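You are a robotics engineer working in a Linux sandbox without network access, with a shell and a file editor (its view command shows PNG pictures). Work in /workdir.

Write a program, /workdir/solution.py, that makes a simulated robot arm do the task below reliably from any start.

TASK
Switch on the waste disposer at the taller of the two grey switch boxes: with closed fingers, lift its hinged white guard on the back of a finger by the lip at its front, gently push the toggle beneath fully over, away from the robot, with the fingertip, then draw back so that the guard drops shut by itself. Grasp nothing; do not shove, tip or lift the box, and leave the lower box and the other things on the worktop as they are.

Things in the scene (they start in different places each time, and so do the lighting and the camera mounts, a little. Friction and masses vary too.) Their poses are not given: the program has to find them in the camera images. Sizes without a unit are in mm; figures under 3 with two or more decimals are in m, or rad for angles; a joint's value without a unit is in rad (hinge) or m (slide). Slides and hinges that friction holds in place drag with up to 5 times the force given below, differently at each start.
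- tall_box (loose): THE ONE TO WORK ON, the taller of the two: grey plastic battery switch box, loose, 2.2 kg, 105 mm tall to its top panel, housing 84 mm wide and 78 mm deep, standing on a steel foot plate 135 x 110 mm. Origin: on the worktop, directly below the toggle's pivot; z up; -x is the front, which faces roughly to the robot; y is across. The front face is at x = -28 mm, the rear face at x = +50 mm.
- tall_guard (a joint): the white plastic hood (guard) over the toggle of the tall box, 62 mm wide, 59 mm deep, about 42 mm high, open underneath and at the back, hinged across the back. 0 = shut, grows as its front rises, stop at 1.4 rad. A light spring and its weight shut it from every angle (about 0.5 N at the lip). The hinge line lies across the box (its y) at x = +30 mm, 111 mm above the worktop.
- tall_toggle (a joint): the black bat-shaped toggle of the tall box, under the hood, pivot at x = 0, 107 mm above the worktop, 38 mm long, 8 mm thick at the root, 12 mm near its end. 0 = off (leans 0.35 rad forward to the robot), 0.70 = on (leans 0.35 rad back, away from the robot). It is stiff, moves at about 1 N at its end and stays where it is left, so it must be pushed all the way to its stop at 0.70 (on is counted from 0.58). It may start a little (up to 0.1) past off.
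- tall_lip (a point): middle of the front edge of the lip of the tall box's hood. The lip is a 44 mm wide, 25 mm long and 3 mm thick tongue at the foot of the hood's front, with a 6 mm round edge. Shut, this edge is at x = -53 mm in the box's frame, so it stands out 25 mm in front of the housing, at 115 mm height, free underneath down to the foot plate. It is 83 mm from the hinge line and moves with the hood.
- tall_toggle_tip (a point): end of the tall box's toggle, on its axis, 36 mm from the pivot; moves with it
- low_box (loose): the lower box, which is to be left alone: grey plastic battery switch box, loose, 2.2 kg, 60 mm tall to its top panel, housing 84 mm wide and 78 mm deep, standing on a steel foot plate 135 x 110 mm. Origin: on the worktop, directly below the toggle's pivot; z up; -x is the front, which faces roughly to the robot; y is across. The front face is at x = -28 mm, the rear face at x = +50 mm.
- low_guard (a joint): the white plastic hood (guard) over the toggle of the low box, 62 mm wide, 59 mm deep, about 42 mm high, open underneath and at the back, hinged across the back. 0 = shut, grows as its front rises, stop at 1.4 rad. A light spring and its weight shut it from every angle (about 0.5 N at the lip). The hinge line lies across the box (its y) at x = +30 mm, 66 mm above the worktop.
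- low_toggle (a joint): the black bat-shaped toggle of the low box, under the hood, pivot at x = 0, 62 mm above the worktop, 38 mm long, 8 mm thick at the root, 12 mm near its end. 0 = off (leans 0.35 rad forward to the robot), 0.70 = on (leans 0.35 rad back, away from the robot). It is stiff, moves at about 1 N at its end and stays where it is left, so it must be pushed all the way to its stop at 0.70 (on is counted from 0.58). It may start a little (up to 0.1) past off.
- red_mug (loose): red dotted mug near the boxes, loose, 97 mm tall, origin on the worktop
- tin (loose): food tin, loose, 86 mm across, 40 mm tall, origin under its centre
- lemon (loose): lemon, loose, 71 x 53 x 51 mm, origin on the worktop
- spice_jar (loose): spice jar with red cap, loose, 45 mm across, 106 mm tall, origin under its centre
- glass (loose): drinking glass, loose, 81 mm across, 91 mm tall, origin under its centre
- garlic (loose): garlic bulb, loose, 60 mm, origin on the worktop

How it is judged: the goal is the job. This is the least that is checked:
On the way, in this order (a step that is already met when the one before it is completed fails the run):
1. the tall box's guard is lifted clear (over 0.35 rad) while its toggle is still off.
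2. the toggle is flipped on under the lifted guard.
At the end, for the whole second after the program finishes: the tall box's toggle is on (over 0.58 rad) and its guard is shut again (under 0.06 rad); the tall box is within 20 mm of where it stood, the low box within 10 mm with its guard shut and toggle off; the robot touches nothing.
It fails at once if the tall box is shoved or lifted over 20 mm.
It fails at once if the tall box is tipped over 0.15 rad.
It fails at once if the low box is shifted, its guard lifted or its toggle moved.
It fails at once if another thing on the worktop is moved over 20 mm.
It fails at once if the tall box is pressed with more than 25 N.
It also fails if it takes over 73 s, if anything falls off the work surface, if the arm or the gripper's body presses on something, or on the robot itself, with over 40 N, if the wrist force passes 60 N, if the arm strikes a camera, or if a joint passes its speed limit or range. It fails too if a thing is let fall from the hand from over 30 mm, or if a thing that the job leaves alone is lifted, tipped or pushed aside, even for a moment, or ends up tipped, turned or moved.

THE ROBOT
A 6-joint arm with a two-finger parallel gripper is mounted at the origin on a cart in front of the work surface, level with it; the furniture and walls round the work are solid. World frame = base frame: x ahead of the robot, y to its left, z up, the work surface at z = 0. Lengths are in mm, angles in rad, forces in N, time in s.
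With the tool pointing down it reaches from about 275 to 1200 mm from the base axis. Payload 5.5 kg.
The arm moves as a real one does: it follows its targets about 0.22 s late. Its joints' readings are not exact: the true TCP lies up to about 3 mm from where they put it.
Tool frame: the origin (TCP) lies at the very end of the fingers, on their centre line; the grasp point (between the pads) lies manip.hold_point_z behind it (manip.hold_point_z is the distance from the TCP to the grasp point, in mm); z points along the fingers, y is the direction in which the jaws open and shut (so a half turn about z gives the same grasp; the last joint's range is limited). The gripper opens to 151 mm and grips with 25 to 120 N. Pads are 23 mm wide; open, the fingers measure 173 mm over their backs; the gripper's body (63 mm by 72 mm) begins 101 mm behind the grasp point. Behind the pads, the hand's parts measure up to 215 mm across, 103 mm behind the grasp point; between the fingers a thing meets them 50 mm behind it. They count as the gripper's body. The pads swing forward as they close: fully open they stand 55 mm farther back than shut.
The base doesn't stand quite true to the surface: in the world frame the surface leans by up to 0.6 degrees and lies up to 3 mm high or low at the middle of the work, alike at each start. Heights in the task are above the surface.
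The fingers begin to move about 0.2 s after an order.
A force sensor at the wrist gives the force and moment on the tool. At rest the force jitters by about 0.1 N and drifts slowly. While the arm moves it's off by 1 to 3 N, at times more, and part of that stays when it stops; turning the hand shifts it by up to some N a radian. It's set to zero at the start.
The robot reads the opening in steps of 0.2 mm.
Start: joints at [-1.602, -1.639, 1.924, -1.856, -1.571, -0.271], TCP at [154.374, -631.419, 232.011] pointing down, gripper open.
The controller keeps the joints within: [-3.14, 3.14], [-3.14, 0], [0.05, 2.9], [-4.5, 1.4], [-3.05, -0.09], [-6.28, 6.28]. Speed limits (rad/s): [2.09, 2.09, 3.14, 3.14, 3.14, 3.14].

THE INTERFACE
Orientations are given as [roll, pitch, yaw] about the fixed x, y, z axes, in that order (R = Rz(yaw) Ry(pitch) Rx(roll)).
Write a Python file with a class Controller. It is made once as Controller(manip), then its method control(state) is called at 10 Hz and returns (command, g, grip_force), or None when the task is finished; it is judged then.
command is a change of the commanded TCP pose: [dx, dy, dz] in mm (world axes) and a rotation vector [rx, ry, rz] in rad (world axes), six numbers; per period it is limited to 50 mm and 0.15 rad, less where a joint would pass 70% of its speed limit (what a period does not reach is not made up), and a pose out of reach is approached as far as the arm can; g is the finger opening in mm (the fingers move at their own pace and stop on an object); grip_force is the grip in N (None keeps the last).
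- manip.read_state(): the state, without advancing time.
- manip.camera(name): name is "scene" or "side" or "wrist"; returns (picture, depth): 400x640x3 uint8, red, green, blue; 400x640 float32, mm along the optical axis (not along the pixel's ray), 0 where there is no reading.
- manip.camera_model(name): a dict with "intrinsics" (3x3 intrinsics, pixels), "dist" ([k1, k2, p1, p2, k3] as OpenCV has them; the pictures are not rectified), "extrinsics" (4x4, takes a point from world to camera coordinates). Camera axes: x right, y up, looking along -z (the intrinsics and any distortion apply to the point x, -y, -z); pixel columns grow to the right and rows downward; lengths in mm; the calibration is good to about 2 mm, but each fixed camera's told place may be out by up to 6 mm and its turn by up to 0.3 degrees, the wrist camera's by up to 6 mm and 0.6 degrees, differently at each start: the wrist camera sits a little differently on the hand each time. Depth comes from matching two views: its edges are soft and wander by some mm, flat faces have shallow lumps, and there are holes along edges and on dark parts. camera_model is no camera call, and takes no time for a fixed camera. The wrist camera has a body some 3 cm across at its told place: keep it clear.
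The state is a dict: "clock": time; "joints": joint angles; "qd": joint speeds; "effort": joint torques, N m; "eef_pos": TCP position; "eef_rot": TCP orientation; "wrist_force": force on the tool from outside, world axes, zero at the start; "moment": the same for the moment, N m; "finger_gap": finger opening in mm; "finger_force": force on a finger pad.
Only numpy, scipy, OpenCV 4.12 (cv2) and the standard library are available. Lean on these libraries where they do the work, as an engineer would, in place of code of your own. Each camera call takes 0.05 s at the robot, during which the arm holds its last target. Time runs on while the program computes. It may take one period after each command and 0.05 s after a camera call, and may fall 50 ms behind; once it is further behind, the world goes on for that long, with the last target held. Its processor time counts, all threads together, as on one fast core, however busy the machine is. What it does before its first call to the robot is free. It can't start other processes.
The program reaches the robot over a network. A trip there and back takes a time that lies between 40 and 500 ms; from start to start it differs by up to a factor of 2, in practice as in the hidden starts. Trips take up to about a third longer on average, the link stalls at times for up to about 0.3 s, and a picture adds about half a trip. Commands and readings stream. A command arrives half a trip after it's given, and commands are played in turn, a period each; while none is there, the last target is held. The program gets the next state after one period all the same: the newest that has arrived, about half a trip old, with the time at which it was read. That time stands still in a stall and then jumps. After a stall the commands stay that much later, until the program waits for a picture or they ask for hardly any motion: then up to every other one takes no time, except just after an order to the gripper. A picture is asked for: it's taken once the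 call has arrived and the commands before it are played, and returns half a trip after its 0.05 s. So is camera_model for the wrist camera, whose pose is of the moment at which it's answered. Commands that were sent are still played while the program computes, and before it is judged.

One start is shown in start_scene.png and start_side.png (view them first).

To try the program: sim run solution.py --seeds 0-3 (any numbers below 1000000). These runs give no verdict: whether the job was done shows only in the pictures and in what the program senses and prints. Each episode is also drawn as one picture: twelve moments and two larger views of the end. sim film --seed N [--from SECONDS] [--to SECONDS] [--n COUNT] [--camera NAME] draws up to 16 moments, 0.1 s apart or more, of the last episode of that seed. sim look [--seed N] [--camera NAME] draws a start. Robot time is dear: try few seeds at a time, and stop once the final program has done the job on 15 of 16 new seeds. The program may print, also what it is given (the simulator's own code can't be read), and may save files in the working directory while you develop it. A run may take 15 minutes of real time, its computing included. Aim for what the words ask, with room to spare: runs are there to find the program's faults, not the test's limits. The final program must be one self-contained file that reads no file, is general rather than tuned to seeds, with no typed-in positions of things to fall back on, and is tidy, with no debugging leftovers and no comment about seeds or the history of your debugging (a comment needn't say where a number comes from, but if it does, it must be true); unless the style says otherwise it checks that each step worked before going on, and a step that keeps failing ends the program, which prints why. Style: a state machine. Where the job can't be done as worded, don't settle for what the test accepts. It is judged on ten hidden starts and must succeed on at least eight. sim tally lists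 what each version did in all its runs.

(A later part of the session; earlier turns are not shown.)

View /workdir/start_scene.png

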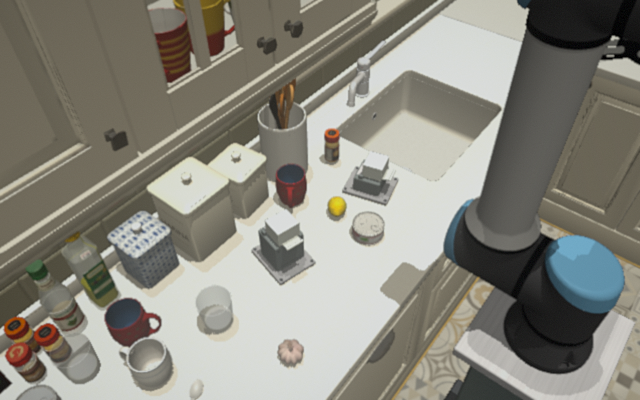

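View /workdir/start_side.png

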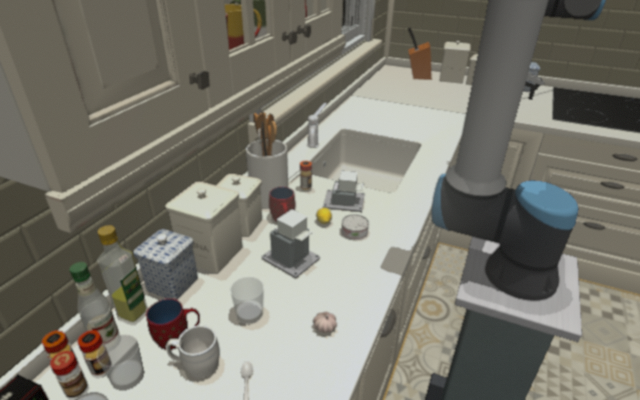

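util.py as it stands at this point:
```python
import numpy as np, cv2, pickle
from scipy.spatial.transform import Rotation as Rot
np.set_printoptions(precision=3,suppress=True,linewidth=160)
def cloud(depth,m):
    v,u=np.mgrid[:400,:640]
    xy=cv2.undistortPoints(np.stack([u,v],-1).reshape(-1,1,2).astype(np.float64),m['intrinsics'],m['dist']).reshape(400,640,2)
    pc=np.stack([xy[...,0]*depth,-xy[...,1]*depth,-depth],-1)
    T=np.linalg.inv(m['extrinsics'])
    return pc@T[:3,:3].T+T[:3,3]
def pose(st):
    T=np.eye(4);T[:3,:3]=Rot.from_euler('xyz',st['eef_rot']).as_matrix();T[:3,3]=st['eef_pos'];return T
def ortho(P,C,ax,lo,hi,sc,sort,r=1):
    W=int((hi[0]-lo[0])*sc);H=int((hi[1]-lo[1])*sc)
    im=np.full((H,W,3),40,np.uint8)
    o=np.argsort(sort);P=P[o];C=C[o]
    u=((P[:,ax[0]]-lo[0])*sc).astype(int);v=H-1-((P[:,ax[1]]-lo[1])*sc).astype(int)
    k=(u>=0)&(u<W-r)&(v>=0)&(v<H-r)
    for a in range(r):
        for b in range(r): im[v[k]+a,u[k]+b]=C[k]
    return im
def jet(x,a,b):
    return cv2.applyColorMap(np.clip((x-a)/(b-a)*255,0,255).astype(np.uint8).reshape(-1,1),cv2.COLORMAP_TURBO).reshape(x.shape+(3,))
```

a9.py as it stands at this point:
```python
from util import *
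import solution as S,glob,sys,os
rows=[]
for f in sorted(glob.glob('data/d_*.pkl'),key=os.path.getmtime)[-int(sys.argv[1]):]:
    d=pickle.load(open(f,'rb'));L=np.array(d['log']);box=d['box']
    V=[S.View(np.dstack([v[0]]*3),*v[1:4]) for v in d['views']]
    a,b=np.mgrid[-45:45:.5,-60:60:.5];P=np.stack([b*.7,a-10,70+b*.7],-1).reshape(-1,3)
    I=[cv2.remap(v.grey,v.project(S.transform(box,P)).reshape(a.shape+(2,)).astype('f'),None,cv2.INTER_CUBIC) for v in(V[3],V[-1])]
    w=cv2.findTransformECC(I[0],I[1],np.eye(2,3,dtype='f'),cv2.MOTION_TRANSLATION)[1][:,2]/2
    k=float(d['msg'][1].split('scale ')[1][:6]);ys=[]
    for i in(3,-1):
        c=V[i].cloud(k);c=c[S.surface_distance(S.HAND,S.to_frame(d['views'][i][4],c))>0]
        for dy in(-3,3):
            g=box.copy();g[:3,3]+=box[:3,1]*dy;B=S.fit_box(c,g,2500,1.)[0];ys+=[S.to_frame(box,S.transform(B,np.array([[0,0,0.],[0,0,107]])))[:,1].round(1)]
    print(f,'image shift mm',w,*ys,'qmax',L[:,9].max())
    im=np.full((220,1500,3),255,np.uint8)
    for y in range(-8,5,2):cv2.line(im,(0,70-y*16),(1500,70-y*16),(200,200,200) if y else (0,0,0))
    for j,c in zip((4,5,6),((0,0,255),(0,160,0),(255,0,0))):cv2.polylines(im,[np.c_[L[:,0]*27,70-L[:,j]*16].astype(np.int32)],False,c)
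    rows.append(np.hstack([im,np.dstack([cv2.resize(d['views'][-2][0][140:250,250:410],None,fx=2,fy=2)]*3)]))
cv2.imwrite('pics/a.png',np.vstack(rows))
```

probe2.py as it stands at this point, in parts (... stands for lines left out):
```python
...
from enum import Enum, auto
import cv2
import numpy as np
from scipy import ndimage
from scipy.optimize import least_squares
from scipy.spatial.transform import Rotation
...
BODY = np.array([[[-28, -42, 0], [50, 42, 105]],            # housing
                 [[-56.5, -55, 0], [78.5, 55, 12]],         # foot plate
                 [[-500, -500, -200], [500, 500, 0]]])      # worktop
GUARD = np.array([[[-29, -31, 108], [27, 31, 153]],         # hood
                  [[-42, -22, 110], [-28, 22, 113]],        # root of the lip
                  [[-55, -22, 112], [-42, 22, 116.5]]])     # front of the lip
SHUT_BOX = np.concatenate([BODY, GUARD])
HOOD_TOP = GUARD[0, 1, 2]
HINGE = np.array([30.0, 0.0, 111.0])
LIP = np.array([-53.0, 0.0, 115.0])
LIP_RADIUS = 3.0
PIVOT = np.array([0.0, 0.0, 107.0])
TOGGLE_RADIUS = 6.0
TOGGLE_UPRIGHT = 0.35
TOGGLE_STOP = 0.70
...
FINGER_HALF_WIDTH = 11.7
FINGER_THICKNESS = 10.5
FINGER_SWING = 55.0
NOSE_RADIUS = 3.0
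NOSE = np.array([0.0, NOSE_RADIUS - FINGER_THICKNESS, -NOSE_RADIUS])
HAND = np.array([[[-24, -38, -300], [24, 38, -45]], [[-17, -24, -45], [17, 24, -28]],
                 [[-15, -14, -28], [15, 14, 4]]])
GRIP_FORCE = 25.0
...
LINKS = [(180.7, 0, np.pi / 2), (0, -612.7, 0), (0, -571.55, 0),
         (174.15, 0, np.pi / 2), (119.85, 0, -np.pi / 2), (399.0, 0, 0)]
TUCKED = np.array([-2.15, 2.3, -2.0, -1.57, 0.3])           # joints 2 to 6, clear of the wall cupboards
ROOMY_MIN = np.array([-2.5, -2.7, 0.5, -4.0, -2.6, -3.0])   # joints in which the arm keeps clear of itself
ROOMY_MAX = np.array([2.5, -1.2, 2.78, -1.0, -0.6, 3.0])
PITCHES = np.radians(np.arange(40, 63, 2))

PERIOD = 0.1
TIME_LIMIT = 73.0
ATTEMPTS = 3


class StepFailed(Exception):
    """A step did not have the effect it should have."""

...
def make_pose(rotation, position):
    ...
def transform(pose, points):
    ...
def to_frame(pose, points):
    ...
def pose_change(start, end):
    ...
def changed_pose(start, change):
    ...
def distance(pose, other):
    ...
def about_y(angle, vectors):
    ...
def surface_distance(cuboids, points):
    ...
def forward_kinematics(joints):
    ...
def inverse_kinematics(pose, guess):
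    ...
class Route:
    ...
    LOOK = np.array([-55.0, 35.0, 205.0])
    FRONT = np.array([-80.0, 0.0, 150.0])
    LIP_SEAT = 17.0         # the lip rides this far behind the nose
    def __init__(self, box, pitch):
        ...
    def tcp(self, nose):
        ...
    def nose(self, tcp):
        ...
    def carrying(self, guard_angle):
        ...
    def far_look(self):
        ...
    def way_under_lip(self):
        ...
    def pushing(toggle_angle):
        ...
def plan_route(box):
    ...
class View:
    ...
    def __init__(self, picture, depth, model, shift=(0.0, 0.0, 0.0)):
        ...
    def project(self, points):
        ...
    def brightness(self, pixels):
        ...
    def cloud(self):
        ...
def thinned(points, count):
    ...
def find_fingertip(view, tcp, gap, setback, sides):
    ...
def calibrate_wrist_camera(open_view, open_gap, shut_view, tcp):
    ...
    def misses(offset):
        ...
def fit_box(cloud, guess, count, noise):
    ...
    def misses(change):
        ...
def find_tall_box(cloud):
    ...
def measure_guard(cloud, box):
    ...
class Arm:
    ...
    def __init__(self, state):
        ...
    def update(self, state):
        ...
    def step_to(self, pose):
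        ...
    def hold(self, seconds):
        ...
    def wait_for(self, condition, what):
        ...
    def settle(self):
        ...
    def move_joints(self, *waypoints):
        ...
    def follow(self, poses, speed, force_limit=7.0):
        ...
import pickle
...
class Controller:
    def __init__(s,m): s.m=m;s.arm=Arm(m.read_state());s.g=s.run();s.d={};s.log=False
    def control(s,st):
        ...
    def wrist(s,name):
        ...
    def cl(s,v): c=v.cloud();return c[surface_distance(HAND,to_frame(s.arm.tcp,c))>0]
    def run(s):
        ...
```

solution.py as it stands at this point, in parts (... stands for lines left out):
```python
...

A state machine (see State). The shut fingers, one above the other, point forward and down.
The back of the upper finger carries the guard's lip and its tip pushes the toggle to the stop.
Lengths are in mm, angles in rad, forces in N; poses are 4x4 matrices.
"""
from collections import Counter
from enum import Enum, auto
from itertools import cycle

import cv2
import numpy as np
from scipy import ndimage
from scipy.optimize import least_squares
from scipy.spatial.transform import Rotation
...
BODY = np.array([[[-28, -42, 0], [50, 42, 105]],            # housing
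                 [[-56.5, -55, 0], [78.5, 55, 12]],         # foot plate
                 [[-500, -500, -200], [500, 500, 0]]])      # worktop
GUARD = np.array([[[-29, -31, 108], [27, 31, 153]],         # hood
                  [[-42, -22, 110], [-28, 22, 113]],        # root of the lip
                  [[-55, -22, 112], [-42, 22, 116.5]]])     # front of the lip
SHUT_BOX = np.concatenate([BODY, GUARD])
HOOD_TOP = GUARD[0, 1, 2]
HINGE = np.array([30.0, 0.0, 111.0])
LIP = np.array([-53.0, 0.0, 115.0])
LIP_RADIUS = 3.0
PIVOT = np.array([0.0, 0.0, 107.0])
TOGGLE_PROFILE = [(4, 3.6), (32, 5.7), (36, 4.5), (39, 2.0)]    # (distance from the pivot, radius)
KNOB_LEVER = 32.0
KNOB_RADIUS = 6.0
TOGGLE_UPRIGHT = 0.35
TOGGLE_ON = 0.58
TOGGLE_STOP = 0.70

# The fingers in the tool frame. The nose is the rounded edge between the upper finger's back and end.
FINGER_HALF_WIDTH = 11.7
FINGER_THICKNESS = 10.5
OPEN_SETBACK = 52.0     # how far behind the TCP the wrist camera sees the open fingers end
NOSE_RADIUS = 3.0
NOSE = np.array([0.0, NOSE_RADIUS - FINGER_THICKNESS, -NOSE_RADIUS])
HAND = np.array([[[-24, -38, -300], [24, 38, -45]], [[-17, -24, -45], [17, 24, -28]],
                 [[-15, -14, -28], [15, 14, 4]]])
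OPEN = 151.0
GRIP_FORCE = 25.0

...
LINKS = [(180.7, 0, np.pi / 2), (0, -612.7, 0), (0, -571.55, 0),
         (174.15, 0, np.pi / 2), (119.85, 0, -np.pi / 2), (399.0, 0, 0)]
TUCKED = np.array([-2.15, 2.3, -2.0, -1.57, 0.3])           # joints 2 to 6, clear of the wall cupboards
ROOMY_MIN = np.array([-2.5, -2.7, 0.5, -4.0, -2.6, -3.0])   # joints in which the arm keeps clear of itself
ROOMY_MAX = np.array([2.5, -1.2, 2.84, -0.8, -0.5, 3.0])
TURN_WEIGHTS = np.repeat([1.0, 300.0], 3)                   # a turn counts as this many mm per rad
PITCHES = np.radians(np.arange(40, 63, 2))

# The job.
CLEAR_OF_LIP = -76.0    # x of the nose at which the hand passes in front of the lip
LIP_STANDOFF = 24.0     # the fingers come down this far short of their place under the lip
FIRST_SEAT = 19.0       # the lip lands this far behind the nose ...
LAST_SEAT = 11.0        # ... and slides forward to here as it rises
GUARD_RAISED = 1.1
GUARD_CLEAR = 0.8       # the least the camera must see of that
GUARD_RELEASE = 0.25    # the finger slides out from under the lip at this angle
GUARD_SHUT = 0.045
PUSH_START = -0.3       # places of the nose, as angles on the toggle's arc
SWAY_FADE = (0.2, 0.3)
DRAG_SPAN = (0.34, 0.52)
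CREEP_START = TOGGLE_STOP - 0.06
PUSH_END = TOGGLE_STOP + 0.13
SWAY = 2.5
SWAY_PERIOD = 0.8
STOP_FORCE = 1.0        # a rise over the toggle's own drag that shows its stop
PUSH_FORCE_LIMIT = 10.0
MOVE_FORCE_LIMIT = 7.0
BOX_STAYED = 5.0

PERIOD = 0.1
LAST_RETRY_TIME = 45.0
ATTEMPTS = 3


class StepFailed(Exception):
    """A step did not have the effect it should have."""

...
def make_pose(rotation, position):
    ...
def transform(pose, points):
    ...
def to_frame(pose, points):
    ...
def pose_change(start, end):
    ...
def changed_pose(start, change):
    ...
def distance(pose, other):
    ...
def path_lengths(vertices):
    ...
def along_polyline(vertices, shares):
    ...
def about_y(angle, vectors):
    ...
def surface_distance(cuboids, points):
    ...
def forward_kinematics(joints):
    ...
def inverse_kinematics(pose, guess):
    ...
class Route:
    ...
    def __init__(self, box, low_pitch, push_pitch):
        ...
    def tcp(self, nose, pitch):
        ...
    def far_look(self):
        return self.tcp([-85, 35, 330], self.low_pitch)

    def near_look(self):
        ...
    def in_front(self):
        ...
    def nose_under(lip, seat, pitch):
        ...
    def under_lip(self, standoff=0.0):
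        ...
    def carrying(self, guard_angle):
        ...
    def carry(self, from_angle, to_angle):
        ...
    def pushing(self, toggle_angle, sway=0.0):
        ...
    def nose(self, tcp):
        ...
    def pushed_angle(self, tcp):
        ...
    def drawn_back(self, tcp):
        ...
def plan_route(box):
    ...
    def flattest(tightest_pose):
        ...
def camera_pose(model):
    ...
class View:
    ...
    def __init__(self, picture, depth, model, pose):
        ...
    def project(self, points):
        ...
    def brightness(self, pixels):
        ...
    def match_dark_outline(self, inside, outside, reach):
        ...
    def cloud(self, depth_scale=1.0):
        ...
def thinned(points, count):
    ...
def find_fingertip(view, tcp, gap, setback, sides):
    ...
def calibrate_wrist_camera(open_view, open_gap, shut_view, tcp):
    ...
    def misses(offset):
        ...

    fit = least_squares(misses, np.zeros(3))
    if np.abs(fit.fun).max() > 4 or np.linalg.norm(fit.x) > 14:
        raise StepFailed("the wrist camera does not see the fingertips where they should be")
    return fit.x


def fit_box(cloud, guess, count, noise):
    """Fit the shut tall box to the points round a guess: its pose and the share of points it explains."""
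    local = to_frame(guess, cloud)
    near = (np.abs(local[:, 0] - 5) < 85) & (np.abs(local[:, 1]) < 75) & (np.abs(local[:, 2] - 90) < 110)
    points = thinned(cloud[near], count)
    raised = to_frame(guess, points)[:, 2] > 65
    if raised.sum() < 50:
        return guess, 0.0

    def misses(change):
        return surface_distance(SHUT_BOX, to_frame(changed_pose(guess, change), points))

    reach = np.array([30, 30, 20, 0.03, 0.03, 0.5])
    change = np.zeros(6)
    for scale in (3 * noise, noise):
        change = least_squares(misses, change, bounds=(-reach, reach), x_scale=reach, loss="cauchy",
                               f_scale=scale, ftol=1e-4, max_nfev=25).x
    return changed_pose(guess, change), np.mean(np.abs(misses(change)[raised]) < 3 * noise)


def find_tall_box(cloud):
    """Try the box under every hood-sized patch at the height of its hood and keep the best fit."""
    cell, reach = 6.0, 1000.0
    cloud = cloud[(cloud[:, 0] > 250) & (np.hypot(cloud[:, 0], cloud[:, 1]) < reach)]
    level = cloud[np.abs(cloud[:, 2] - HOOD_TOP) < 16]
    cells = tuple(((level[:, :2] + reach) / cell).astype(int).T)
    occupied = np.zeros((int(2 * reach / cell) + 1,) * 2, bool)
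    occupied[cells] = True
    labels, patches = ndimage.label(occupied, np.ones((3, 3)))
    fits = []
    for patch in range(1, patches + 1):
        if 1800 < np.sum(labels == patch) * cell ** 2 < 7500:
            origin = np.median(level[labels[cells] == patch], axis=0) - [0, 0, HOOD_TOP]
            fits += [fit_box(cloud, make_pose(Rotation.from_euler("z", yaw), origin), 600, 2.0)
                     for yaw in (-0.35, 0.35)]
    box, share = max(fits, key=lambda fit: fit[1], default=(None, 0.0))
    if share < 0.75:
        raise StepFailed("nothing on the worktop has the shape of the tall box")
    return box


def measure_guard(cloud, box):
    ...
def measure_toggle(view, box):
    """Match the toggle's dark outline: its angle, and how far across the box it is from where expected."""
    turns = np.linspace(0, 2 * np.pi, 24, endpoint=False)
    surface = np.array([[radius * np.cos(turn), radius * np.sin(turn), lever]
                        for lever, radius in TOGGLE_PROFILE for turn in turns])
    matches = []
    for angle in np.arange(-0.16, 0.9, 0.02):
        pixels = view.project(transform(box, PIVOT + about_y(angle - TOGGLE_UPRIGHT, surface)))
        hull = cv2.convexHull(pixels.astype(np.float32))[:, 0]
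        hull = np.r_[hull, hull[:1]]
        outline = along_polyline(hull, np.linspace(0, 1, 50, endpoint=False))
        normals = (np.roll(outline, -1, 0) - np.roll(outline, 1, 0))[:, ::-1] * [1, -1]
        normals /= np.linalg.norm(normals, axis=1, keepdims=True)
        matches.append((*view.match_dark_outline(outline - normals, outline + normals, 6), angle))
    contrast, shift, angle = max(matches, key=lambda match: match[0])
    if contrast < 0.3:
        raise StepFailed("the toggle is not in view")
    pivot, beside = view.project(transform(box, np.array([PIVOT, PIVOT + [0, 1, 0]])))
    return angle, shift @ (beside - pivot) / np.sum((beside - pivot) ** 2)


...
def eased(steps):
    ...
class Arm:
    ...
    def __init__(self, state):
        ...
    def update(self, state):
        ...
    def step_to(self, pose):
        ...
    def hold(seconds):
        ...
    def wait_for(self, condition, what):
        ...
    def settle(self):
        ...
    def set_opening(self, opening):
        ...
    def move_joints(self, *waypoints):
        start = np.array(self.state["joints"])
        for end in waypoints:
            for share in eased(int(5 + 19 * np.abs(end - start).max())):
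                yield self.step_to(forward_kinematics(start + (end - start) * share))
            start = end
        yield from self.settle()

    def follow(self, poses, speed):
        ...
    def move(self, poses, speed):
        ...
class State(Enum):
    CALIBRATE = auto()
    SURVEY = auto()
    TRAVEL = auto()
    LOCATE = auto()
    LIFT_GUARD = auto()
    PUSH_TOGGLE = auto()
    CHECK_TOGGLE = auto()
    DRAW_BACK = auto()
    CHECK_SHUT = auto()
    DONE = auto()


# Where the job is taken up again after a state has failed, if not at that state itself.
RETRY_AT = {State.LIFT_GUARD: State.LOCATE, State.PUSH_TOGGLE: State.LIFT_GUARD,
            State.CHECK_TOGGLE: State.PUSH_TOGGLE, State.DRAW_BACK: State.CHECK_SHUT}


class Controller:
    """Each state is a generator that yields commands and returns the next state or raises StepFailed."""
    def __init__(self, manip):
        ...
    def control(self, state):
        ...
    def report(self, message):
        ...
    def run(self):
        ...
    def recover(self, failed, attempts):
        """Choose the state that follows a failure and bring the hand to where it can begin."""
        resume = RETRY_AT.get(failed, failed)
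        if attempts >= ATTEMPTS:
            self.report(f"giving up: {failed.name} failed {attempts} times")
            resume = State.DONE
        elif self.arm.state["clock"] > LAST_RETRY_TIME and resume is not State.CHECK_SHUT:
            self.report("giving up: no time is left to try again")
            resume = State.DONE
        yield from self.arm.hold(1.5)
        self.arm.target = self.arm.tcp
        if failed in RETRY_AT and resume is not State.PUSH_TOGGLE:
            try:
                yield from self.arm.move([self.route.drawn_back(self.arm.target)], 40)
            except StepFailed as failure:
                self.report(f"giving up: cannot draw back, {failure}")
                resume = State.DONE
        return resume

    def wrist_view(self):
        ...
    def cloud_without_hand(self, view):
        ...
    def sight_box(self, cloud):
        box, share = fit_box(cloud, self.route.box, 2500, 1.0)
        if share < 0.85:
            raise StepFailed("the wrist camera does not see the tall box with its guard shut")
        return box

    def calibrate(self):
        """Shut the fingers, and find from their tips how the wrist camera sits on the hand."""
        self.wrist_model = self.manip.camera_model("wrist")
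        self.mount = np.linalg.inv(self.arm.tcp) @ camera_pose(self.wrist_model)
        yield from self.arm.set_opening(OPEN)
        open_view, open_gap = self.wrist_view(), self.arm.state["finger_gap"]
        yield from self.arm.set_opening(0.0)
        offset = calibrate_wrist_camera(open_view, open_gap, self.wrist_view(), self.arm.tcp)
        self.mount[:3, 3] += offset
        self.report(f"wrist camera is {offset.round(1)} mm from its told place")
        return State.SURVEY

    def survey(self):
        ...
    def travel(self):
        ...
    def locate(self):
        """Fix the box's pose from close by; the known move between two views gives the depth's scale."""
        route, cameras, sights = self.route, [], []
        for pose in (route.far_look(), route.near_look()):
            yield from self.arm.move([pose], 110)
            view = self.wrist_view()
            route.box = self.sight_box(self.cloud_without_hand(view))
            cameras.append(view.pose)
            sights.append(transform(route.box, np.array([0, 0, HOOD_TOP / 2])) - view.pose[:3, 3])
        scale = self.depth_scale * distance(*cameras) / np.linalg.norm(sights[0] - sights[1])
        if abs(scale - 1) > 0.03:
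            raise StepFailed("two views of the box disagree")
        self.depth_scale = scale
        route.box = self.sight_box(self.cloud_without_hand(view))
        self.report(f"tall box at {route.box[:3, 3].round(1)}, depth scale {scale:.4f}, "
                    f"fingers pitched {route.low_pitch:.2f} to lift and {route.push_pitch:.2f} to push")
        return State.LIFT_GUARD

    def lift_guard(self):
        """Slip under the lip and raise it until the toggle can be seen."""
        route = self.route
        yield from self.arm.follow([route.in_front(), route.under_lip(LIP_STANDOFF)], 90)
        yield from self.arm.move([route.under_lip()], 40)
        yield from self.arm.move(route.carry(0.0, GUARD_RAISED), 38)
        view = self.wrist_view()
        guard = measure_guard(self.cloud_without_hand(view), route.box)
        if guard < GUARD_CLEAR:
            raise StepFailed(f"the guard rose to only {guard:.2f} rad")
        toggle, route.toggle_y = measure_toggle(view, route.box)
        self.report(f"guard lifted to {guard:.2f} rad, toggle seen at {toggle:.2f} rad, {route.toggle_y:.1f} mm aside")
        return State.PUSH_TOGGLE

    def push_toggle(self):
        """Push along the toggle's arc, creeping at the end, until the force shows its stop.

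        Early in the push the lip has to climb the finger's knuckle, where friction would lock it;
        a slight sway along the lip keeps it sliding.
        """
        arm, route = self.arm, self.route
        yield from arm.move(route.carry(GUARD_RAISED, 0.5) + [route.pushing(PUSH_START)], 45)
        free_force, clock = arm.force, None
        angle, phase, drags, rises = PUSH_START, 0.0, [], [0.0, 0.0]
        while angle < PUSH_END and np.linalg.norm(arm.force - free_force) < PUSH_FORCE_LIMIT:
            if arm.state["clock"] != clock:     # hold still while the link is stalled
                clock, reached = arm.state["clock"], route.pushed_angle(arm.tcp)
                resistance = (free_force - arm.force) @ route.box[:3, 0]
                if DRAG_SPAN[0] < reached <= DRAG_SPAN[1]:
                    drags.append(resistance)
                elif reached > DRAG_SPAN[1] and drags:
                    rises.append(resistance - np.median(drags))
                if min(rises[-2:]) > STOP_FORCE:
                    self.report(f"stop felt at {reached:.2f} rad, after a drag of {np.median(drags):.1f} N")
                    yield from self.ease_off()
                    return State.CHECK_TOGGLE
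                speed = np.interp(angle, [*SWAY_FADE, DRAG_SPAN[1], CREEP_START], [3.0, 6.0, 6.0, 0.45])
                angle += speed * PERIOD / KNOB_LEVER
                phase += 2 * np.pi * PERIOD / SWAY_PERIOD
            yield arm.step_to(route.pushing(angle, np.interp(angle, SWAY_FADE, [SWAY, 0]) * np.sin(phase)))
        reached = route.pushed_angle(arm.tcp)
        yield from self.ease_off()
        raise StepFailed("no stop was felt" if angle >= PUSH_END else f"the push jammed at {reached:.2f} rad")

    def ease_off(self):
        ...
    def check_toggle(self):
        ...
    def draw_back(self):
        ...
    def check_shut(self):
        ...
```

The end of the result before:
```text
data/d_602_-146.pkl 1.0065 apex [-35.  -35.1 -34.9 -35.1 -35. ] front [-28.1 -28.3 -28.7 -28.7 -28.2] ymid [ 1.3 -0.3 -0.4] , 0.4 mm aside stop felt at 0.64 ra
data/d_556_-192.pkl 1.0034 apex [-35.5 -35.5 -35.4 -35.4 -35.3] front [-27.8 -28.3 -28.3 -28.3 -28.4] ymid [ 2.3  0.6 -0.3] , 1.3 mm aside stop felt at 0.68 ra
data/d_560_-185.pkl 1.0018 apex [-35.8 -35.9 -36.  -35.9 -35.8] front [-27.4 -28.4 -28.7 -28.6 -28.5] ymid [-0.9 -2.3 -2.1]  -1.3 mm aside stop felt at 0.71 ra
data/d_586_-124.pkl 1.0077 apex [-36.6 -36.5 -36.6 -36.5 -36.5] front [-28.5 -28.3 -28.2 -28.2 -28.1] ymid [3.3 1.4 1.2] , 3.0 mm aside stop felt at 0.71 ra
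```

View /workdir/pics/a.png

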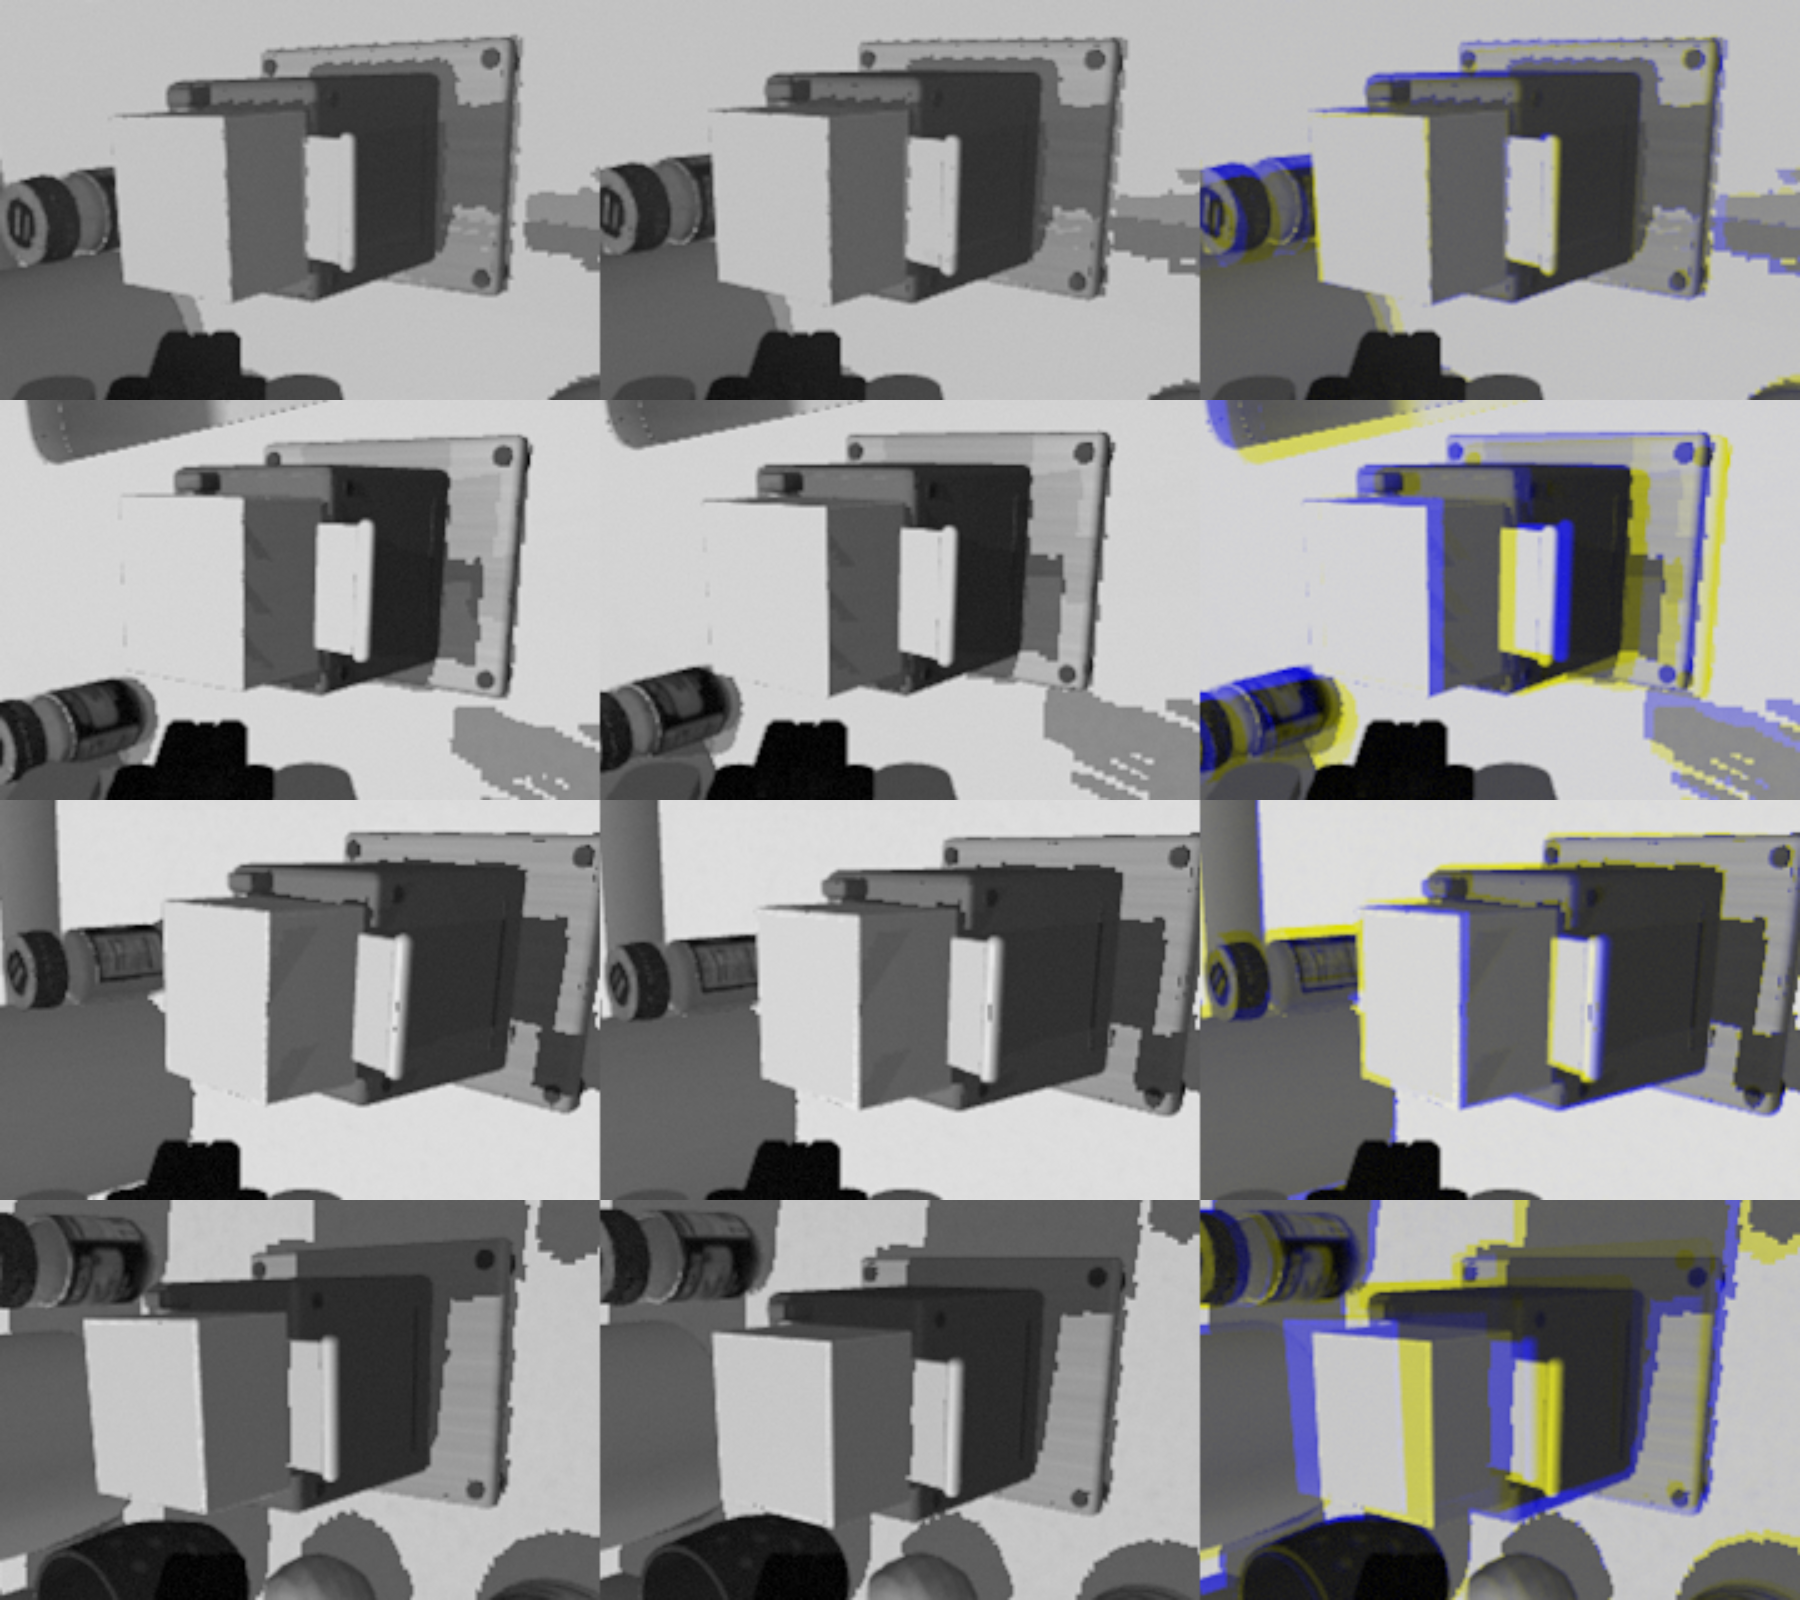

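```bash
cd /workdir; python3 - <<'E'
s=open('solution.py').read()
def rep(a,b):
    global s
    assert s.count(a)==1,a
    s=s.replace(a,b)
rep("""SWAY_FADE = (0.2, 0.3)
DRAG_SPAN = (0.34, 0.52)
CREEP_START = TOGGLE_STOP - 0.06
""","""SWAY_FADE = (0.38, 0.48)
SLOW_DOWN = (0.55, TOGGLE_STOP - 0.06)
""")
rep("SWAY = 2.5\n","PUSH_SPEEDS = (3.2, 0.45)   # mm/s before and after slowing down\nSWAY = 2.5\n")
rep("STOP_FORCE = 1.0 ","STOP_FORCE = 1.2 ")
rep("LAST_RETRY_TIME = 45.0","TIME_LIMIT = 73.0")
rep("NOSE_RADIUS = 3.0","PAD_LENGTH = 36.0\nNOSE_RADIUS = 3.0")
rep("outline + normals, 6)","outline + normals, 7)")
a=s.index("        angle, phase, drags, rises");b=s.index("                phase += ")
s=s[:a]+'''        angle, phase, drags = PUSH_START, 0.0, []
        while angle < PUSH_END and np.linalg.norm(arm.force - free_force) < PUSH_FORCE_LIMIT:
            if arm.state["clock"] != clock:     # hold still while the link is stalled
                clock, reached = arm.state["clock"], route.pushed_angle(arm.tcp)
                if reached > SWAY_FADE[1]:
                    drags.append((free_force - arm.force) @ route.box[:3, 0])
                if reached > TOGGLE_ON and min(drags[-2:]) > np.median(drags) + STOP_FORCE:
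                    self.report(f"stop felt at {reached:.2f} rad, after a drag of {np.median(drags):.1f} N")
                    yield from self.ease_off()
                    return State.CHECK_TOGGLE
                angle += np.interp(angle, SLOW_DOWN, PUSH_SPEEDS) * PERIOD / KNOB_LEVER
'''+s[b:]
rep('''def fit_box(''','''def range_error(points):
    """How much too far along the fingers these tool-frame points put the heel of the pads; 0 if unseen."""
    on_heel = np.all(np.abs(points - [0, 0, -PAD_LENGTH]) < [8, 1.5, 8], axis=1)
    return np.median(points[on_heel, 2]) + PAD_LENGTH if on_heel.sum() >= 30 else 0.0


def fit_box(''')
rep('''def find_tall_box(''','''def centred_on_hood(box, cloud):
    """Seen from the front, the fit leaves the box some play sideways; the hood's outline takes it up."""
    local = to_frame(box, cloud)
    hood = local[(local[:, 2] > LIP[2] + 10) & (np.abs(surface_distance(GUARD, local)) < 5)]
    if len(hood) < 50:
        raise StepFailed("the hood is not in view")
    return box @ make_pose(Rotation.identity(), [0, np.percentile(hood[:, 1], [5, 95]).mean(), 0])


def find_tall_box(''')
rep('''with its guard shut")
        return box
''','''with its guard shut")
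        return centred_on_hood(box, cloud)
''')
rep('''        self.depth_scale = scale
''','''        self.depth_scale = scale
        # Slide the camera along its line of sight to the TCP, so that it still sees the fingertips in place.
        error = range_error(to_frame(self.arm.tcp, view.cloud(scale)))
        self.mount[:3, 3] *= 1 - error / self.mount[2, 3]
        view.pose = self.arm.tcp @ self.mount
''')
a=s.index("# Where the job is taken up");b=s.index("class Controller")
s=s[:a]+'''# After a state has failed: where the job is taken up again, and the seconds it needs from there.
RETRY = {
    State.CALIBRATE: (State.CALIBRATE, 54), State.SURVEY: (State.SURVEY, 51),
    State.TRAVEL: (State.TRAVEL, 49), State.LOCATE: (State.LOCATE, 43),
    State.LIFT_GUARD: (State.LOCATE, 46), State.PUSH_TOGGLE: (State.CHECK_TOGGLE, 11),
    State.CHECK_TOGGLE: (State.PUSH_TOGGLE, 29), State.DRAW_BACK: (State.CHECK_SHUT, 8),
    State.CHECK_SHUT: (State.CHECK_SHUT, 7)}
AT_THE_BOX = {State.LIFT_GUARD, State.PUSH_TOGGLE, State.CHECK_TOGGLE, State.DRAW_BACK}


'''+s[b:]
rep("resume = RETRY_AT.get(failed, failed)","resume, seconds = RETRY[failed]")
rep('> LAST_RETRY_TIME and resume is not State.CHECK_SHUT:','+ seconds > TIME_LIMIT:')
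rep("failed in RETRY_AT and resume is not State.PUSH_TOGGLE","failed in AT_THE_BOX and resume not in AT_THE_BOX")
open('solution.py','w').write(s)
E
cat > a11.py <<'E'
from util import *
import solution as S,kin
w=np.zeros(6);w[4]=1e9;w[5]=1e9
for x in(535,575,620):
 for y in(-215,-110,110,215):
  for yaw in(-.38,-.2,0,.2,.38):
    b=S.make_pose(Rot.from_euler('z',yaw),[x,y,0])
    try:r,q=S.plan_route(b)
    except Exception as e: print(x,y,yaw,e);continue
    Q=[kin.Q0];a=kin.Q0
    for e in(np.r_[a[0],S.TUCKED],q):
        Q+=[a+(e-a)*t for t in S.eased(int(5+19*abs(e-a).max()))];a=e
    T=[S.forward_kinematics(k) for k in Q];C=np.array([S.pose_change(u,v) for u,v in zip(T,T[1:])])
    P=np.array([[f[:3,3] for f in kin.frames(k)]+[S.transform(t,np.array([85,15,-222.]))] for k,t in zip(Q,T)]).reshape(-1,3)
    q3=0
    for p in [r.near_look(),r.in_front(),r.under_lip(24),r.under_lip(),*r.carry(0,1.1)[::2],r.pushing(-.3),r.drawn_back(r.carrying(.25))]:
        q,_=kin.ik(p[:3,3],p[:3,:3],q);q3=max(q3,q[2])
    v=[np.linalg.norm(C[:,:3],axis=1).max(),np.linalg.norm(C[:,3:],axis=1).max(),P[P[:,2]>430,0].max(),q3]
    w[:4]=np.maximum(w[:4],v);w[4]=min(w[4],min(t[2,3] for t in T))
    if x==535:print(x,y,yaw,np.degrees([r.low_pitch,r.push_pitch]),np.array(v))
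print('step mm, step rad, max x high up, elbow, min z',w[:5])
E
python3 a11.py; cat solution.py dev_tail.py > dev.py; sim run dev.py --seeds 8-10; python3 a9.py 3
```

View /workdir/pics/a.png

```text
535 -215 -0.38 [54. 46.] [ 35.779   0.063 310.872   2.824]
535 -215 -0.2 [50. 42.] [ 40.286   0.066 286.904   2.837]
535 -215 0 [40. 40.] [ 30.96    0.069 267.774   2.839]
535 -215 0.2 [40. 40.] [ 31.252   0.082 283.034   2.72 ]
535 -215 0.38 [40. 40.] [ 27.533   0.083 305.382   2.603]
535 -110 -0.38 [56. 48.] [ 32.901   0.063 329.139   2.83 ]
535 -110 -0.2 [56. 48.] [ 43.478   0.063 303.457   2.825]
535 -110 0 the arm has no room to look at the box
535 -110 0.2 [40. 40.] [ 27.841   0.063 283.034   2.828]
535 -110 0.38 [40. 40.] [ 30.107   0.076 305.382   2.734]
535 110 -0.38 [40. 40.] [ 27.407   0.063 394.684   2.835]
535 110 -0.2 [52. 42.] [ 30.456   0.063 372.574   2.84 ]
535 110 0 [56. 48.] [ 34.895   0.063 350.984   2.828]
535 110 0.2 [56. 48.] [ 41.022   0.063 341.873   2.826]
535 110 0.38 [52. 42.] [ 56.187   0.085 335.151   2.841]
535 215 -0.38 [40. 40.] [ 28.567   0.063 438.399   2.678]
535 215 -0.2 [40. 40.] [ 29.491   0.063 411.549   2.79 ]
535 215 0 [48. 40.] [ 31.618   0.063 385.381   2.836]
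535 215 0.2 [54. 44.] [ 35.504   0.063 377.37    2.838]
535 215 0.38 [54. 46.] [ 39.778   0.063 374.074   2.825]
step mm, step rad, max x high up, elbow, min z [ 56.187   0.09  476.096   2.841 232.012]
seed 8: ran (50.78 s, 1.9 s of it while the program computed)
  peaks (forces smoothed over 0.04 s; joint_speed as a share of its limit): {'wrist_N': 4.93, 'joint_speed': 0.33}
  printed:
      3.2 s  wrist camera is [2.4 2.2 0.1] mm from its told place
     14.5 s  tall box at [572.8 241.6  -0.7], depth scale 1.0018, fingers pitched 0.80 to lift and 0.70 to push
     23.1 s  guard lifted to 1.15 rad, toggle seen at 0.04 rad, 1.3 mm aside
     40.2 s  stop felt at 0.68 rad, after a drag of 1.4 N
     43.7 s  toggle seen at 0.76 rad
     49.1 s  done: guard at 0.01 rad, box seen 0.6 mm from where it stood
    data/d_572_241.pkl
seed 9: ran (48.28 s, 1.92 s of it while the program computed)
  peaks (forces smoothed over 0.04 s; joint_speed as a share of its limit): {'wrist_N': 5.56, 'joint_speed': 0.33}
  printed:
      2.3 s  wrist camera is [ 0.3 -2.3  0.6] mm from its told place
     12.3 s  tall box at [5.873e+02 1.620e+02 1.000e-01], depth scale 1.0058, fingers pitched 0.84 to lift and 0.70 to push
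     20.2 s  guard lifted to 1.20 rad, toggle seen at 0.04 rad, 1.7 mm aside
     38.5 s  stop felt at 0.70 rad, after a drag of 1.7 N
     41.4 s  toggle seen at 0.76 rad
     46.7 s  done: guard at 0.01 rad, box seen 0.2 mm from where it stood
    data/d_587_161.pkl
seed 10: ran (49.76 s, 1.97 s of it while the program computed)
  peaks (forces smoothed over 0.04 s; joint_speed as a share of its limit): {'wrist_N': 5.68, 'joint_speed': 0.33}
  printed:
      2.8 s  wrist camera is [ 4.7  4.5 -3.2] mm from its told place
     13.8 s  tall box at [6.193e+02 1.457e+02 2.000e-01], depth scale 1.0043, fingers pitched 0.70 to lift and 0.70 to push
     21.5 s  guard lifted to 1.20 rad, toggle seen at 0.06 rad, 1.7 mm aside
     39.7 s  stop felt at 0.70 rad, after a drag of 2.0 N
     43.0 s  toggle seen at 0.72 rad
     48.1 s  done: guard at 0.01 rad, box seen 0.6 mm from where it stood
    data/d_619_145.pkl
seed 8 drawn, picture: /workdir/pics/film_15_8.png
seed 9 drawn, picture: /workdir/pics/film_15_9.png
seed 10 drawn, picture: /workdir/pics/film_15_10.png
3 run
data/d_587_161.pkl image shift mm [-1.71  0.13] [1.7 1.8] [-0.8 -0.7] [-0.3 -0.3] [-0.9 -0.9] qmax 2.8234470252105606
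data/d_572_241.pkl image shift mm [1.19  0.197] [-1.8 -2. ] [-1.1 -1.1] [-0.3 -0.3] [1.9 2. ] qmax 2.837343670790336
data/d_619_145.pkl image shift mm [1.133 1.103] [1.5 1.4] [2.1 2.1] [1.  0.9] [0.6 0.7] qmax 2.780490943914808
```

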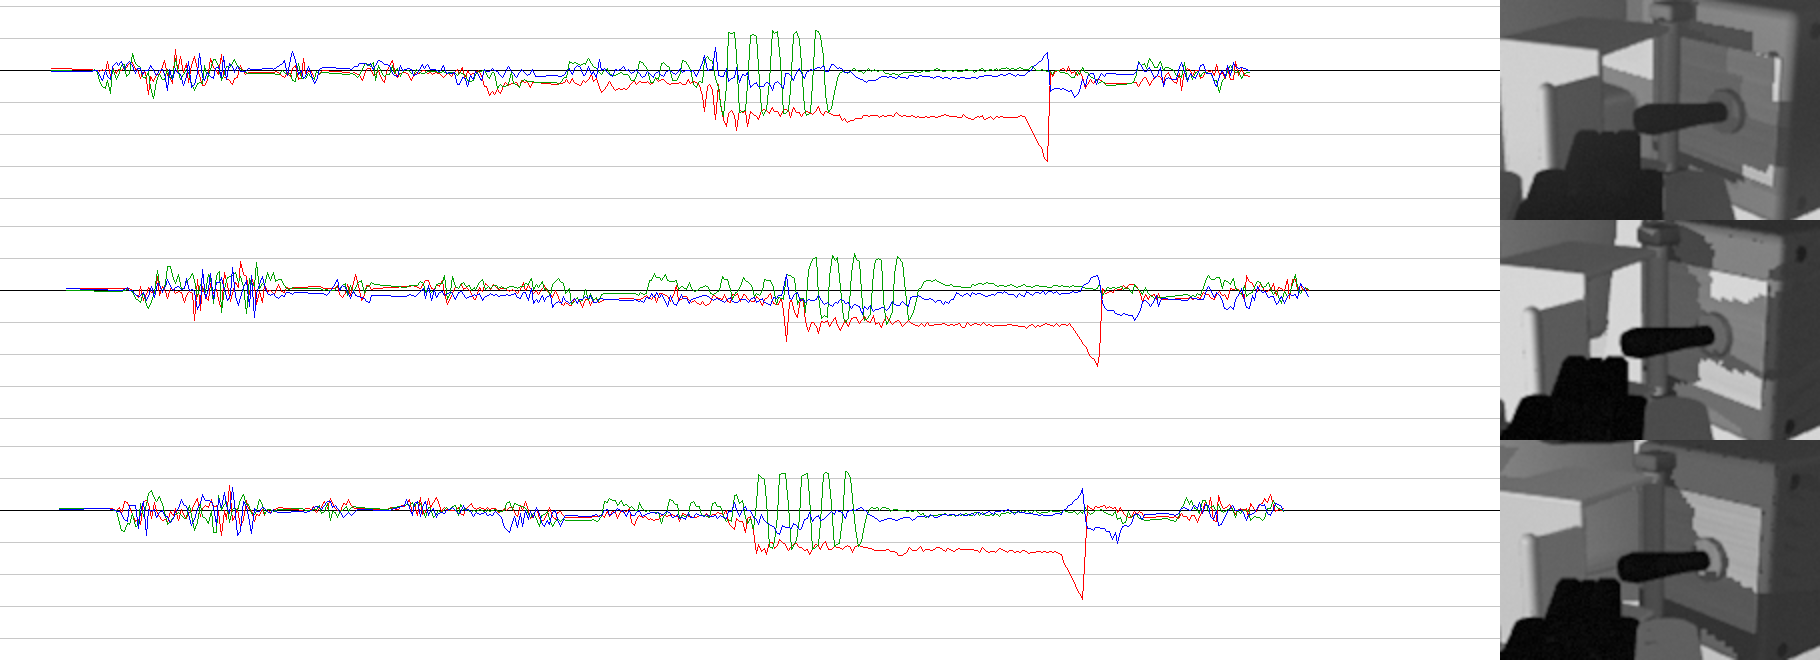

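```bash
cd /workdir; python3 - <<'E'
s=open('solution.py').read()
def rep(a,b):
    global s
    assert s.count(a)==1,a
    s=s.replace(a,b)
rep("[-85, 35, 330]","[-55, 35, 330]")
rep('''            for share in eased(int(5 + 19 * np.abs(end - start).max())):
''','''            poses = [forward_kinematics(joints) for joints in np.linspace(start, end, 11)]
            sweep = 10 * max(np.linalg.norm(pose_change(*pair) * TURN_WEIGHTS) for pair in pairwise(poses))
            for share in eased(int(sweep / TRAVEL_SPEED / PERIOD) + 3):
''')
rep("import cycle","import cycle, pairwise")
rep("# The job.\n","# The job.\nTRAVEL_SPEED = 280.0\n")
rep('''        self.report(f"tall box at {route.box[:3, 3].round(1)}, depth scale {scale:.4f}, "
                    f"fingers''','''        self.report(f"tall box at x = {route.box[0, 3]:.0f}, y = {route.box[1, 3]:.0f}; "
                    f"fingers''')
rep("{offset.round(1)}","{np.linalg.norm(offset):.1f}")
rep(''', toggle seen at {toggle:.2f} rad, {route.toggle_y:.1f} mm aside")''',''', toggle seen at {toggle:.2f} rad")''')
open('solution.py','w').write(s)
E
sed -i 's/for y in(-215,-110,110,215)/for y in(-250,-170,-100,100,170,250)/; /if x==535/d; s/(-.38,-.2,0,.2,.38)/np.arange(-.4,.41,.1)/' a11.py; python3 a11.py
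(cat solution.py dev_tail.py; echo "
_p=plan_route
def plan_route(box):
    r,q=_p(box);r.low_pitch,r.push_pitch=np.radians([56,48]);return r,inverse_kinematics(r.far_look(),q)") > steep.py
(cat solution.py dev_tail.py; echo "
PUSH_END=0.35
_r=Controller.recover
def recover(s,*a):
    global PUSH_END
    PUSH_END=0.83
    return (yield from _r(s,*a))
Controller.recover=recover") > short.py
(cat solution.py dev_tail.py; echo "
GUARD_CLEAR=1.5") > nolift.py
sim run steep.py --seeds 5; sim run short.py --seeds 4; sim run nolift.py --seeds 7
```

```text
seed 5: ran (50.75 s, 1.85 s of it while the program computed)
  peaks (forces smoothed over 0.04 s; joint_speed as a share of its limit): {'wrist_N': 5.64, 'joint_speed': 0.29}
  printed:
      3.1 s  wrist camera is 4.6 mm from its told place
     12.6 s  tall box at x = 556, y = -193; fingers pitched 0.98 to lift and 0.84 to push
     21.3 s  guard lifted to 1.17 rad, toggle seen at 0.04 rad
     39.9 s  stop felt at 0.70 rad, after a drag of 1.3 N
     43.5 s  toggle seen at 0.78 rad
     49.0 s  done: guard at -0.00 rad, box seen 0.9 mm from where it stood
    data/d_555_-192.pkl
seed 5 drawn, picture: /workdir/pics/film_16_5.png
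1 run
seed 4: ran (62.6 s, 1.82 s of it while the program computed)
  peaks (forces smoothed over 0.04 s; joint_speed as a share of its limit): {'wrist_N': 6.58, 'joint_speed': 0.29}
  printed:
      2.6 s  wrist camera is 4.8 mm from its told place
     11.6 s  tall box at x = 601, y = -146; fingers pitched 0.87 to lift and 0.73 to push
     19.7 s  guard lifted to 1.20 rad, toggle seen at 0.10 rad
     29.7 s  PUSH_TOGGLE failed: no stop was felt
     33.6 s  CHECK_TOGGLE failed: the toggle is seen at only 0.38 rad
     52.5 s  stop felt at 0.69 rad, after a drag of 2.5 N
     55.6 s  toggle seen at 0.70 rad
     61.0 s  done: guard at 0.01 rad, box seen 0.7 mm from where it stood
    data/d_601_-146.pkl
seed 4 drawn, picture: /workdir/pics/film_17_4.png
1 run
seed 7: ran (46.08 s, 2.21 s of it while the program computed)
  peaks (forces smoothed over 0.04 s; joint_speed as a share of its limit): {'wrist_N': 1.16, 'joint_speed': 0.28}
  printed:
      2.8 s  wrist camera is 2.5 mm from its told place
     12.3 s  tall box at x = 573, y = -133; fingers pitched 0.94 to lift and 0.77 to push
     20.9 s  LIFT_GUARD failed: the guard rose to only 1.19 rad
     31.2 s  tall box at x = 573, y = -134; fingers pitched 0.94 to lift and 0.77 to push
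     39.9 s  LIFT_GUARD failed: the guard rose to only 1.19 rad
     39.9 s  giving up: no time is left to try again
    data/d_573_-133.pkl
seed 7 drawn, picture: /workdir/pics/film_18_7.png
1 run
  File "/workdir/a11.py", line 6
    for yaw innp.arange(-.4,.41,.1):
            ^^^^
SyntaxError: invalid syntax
```

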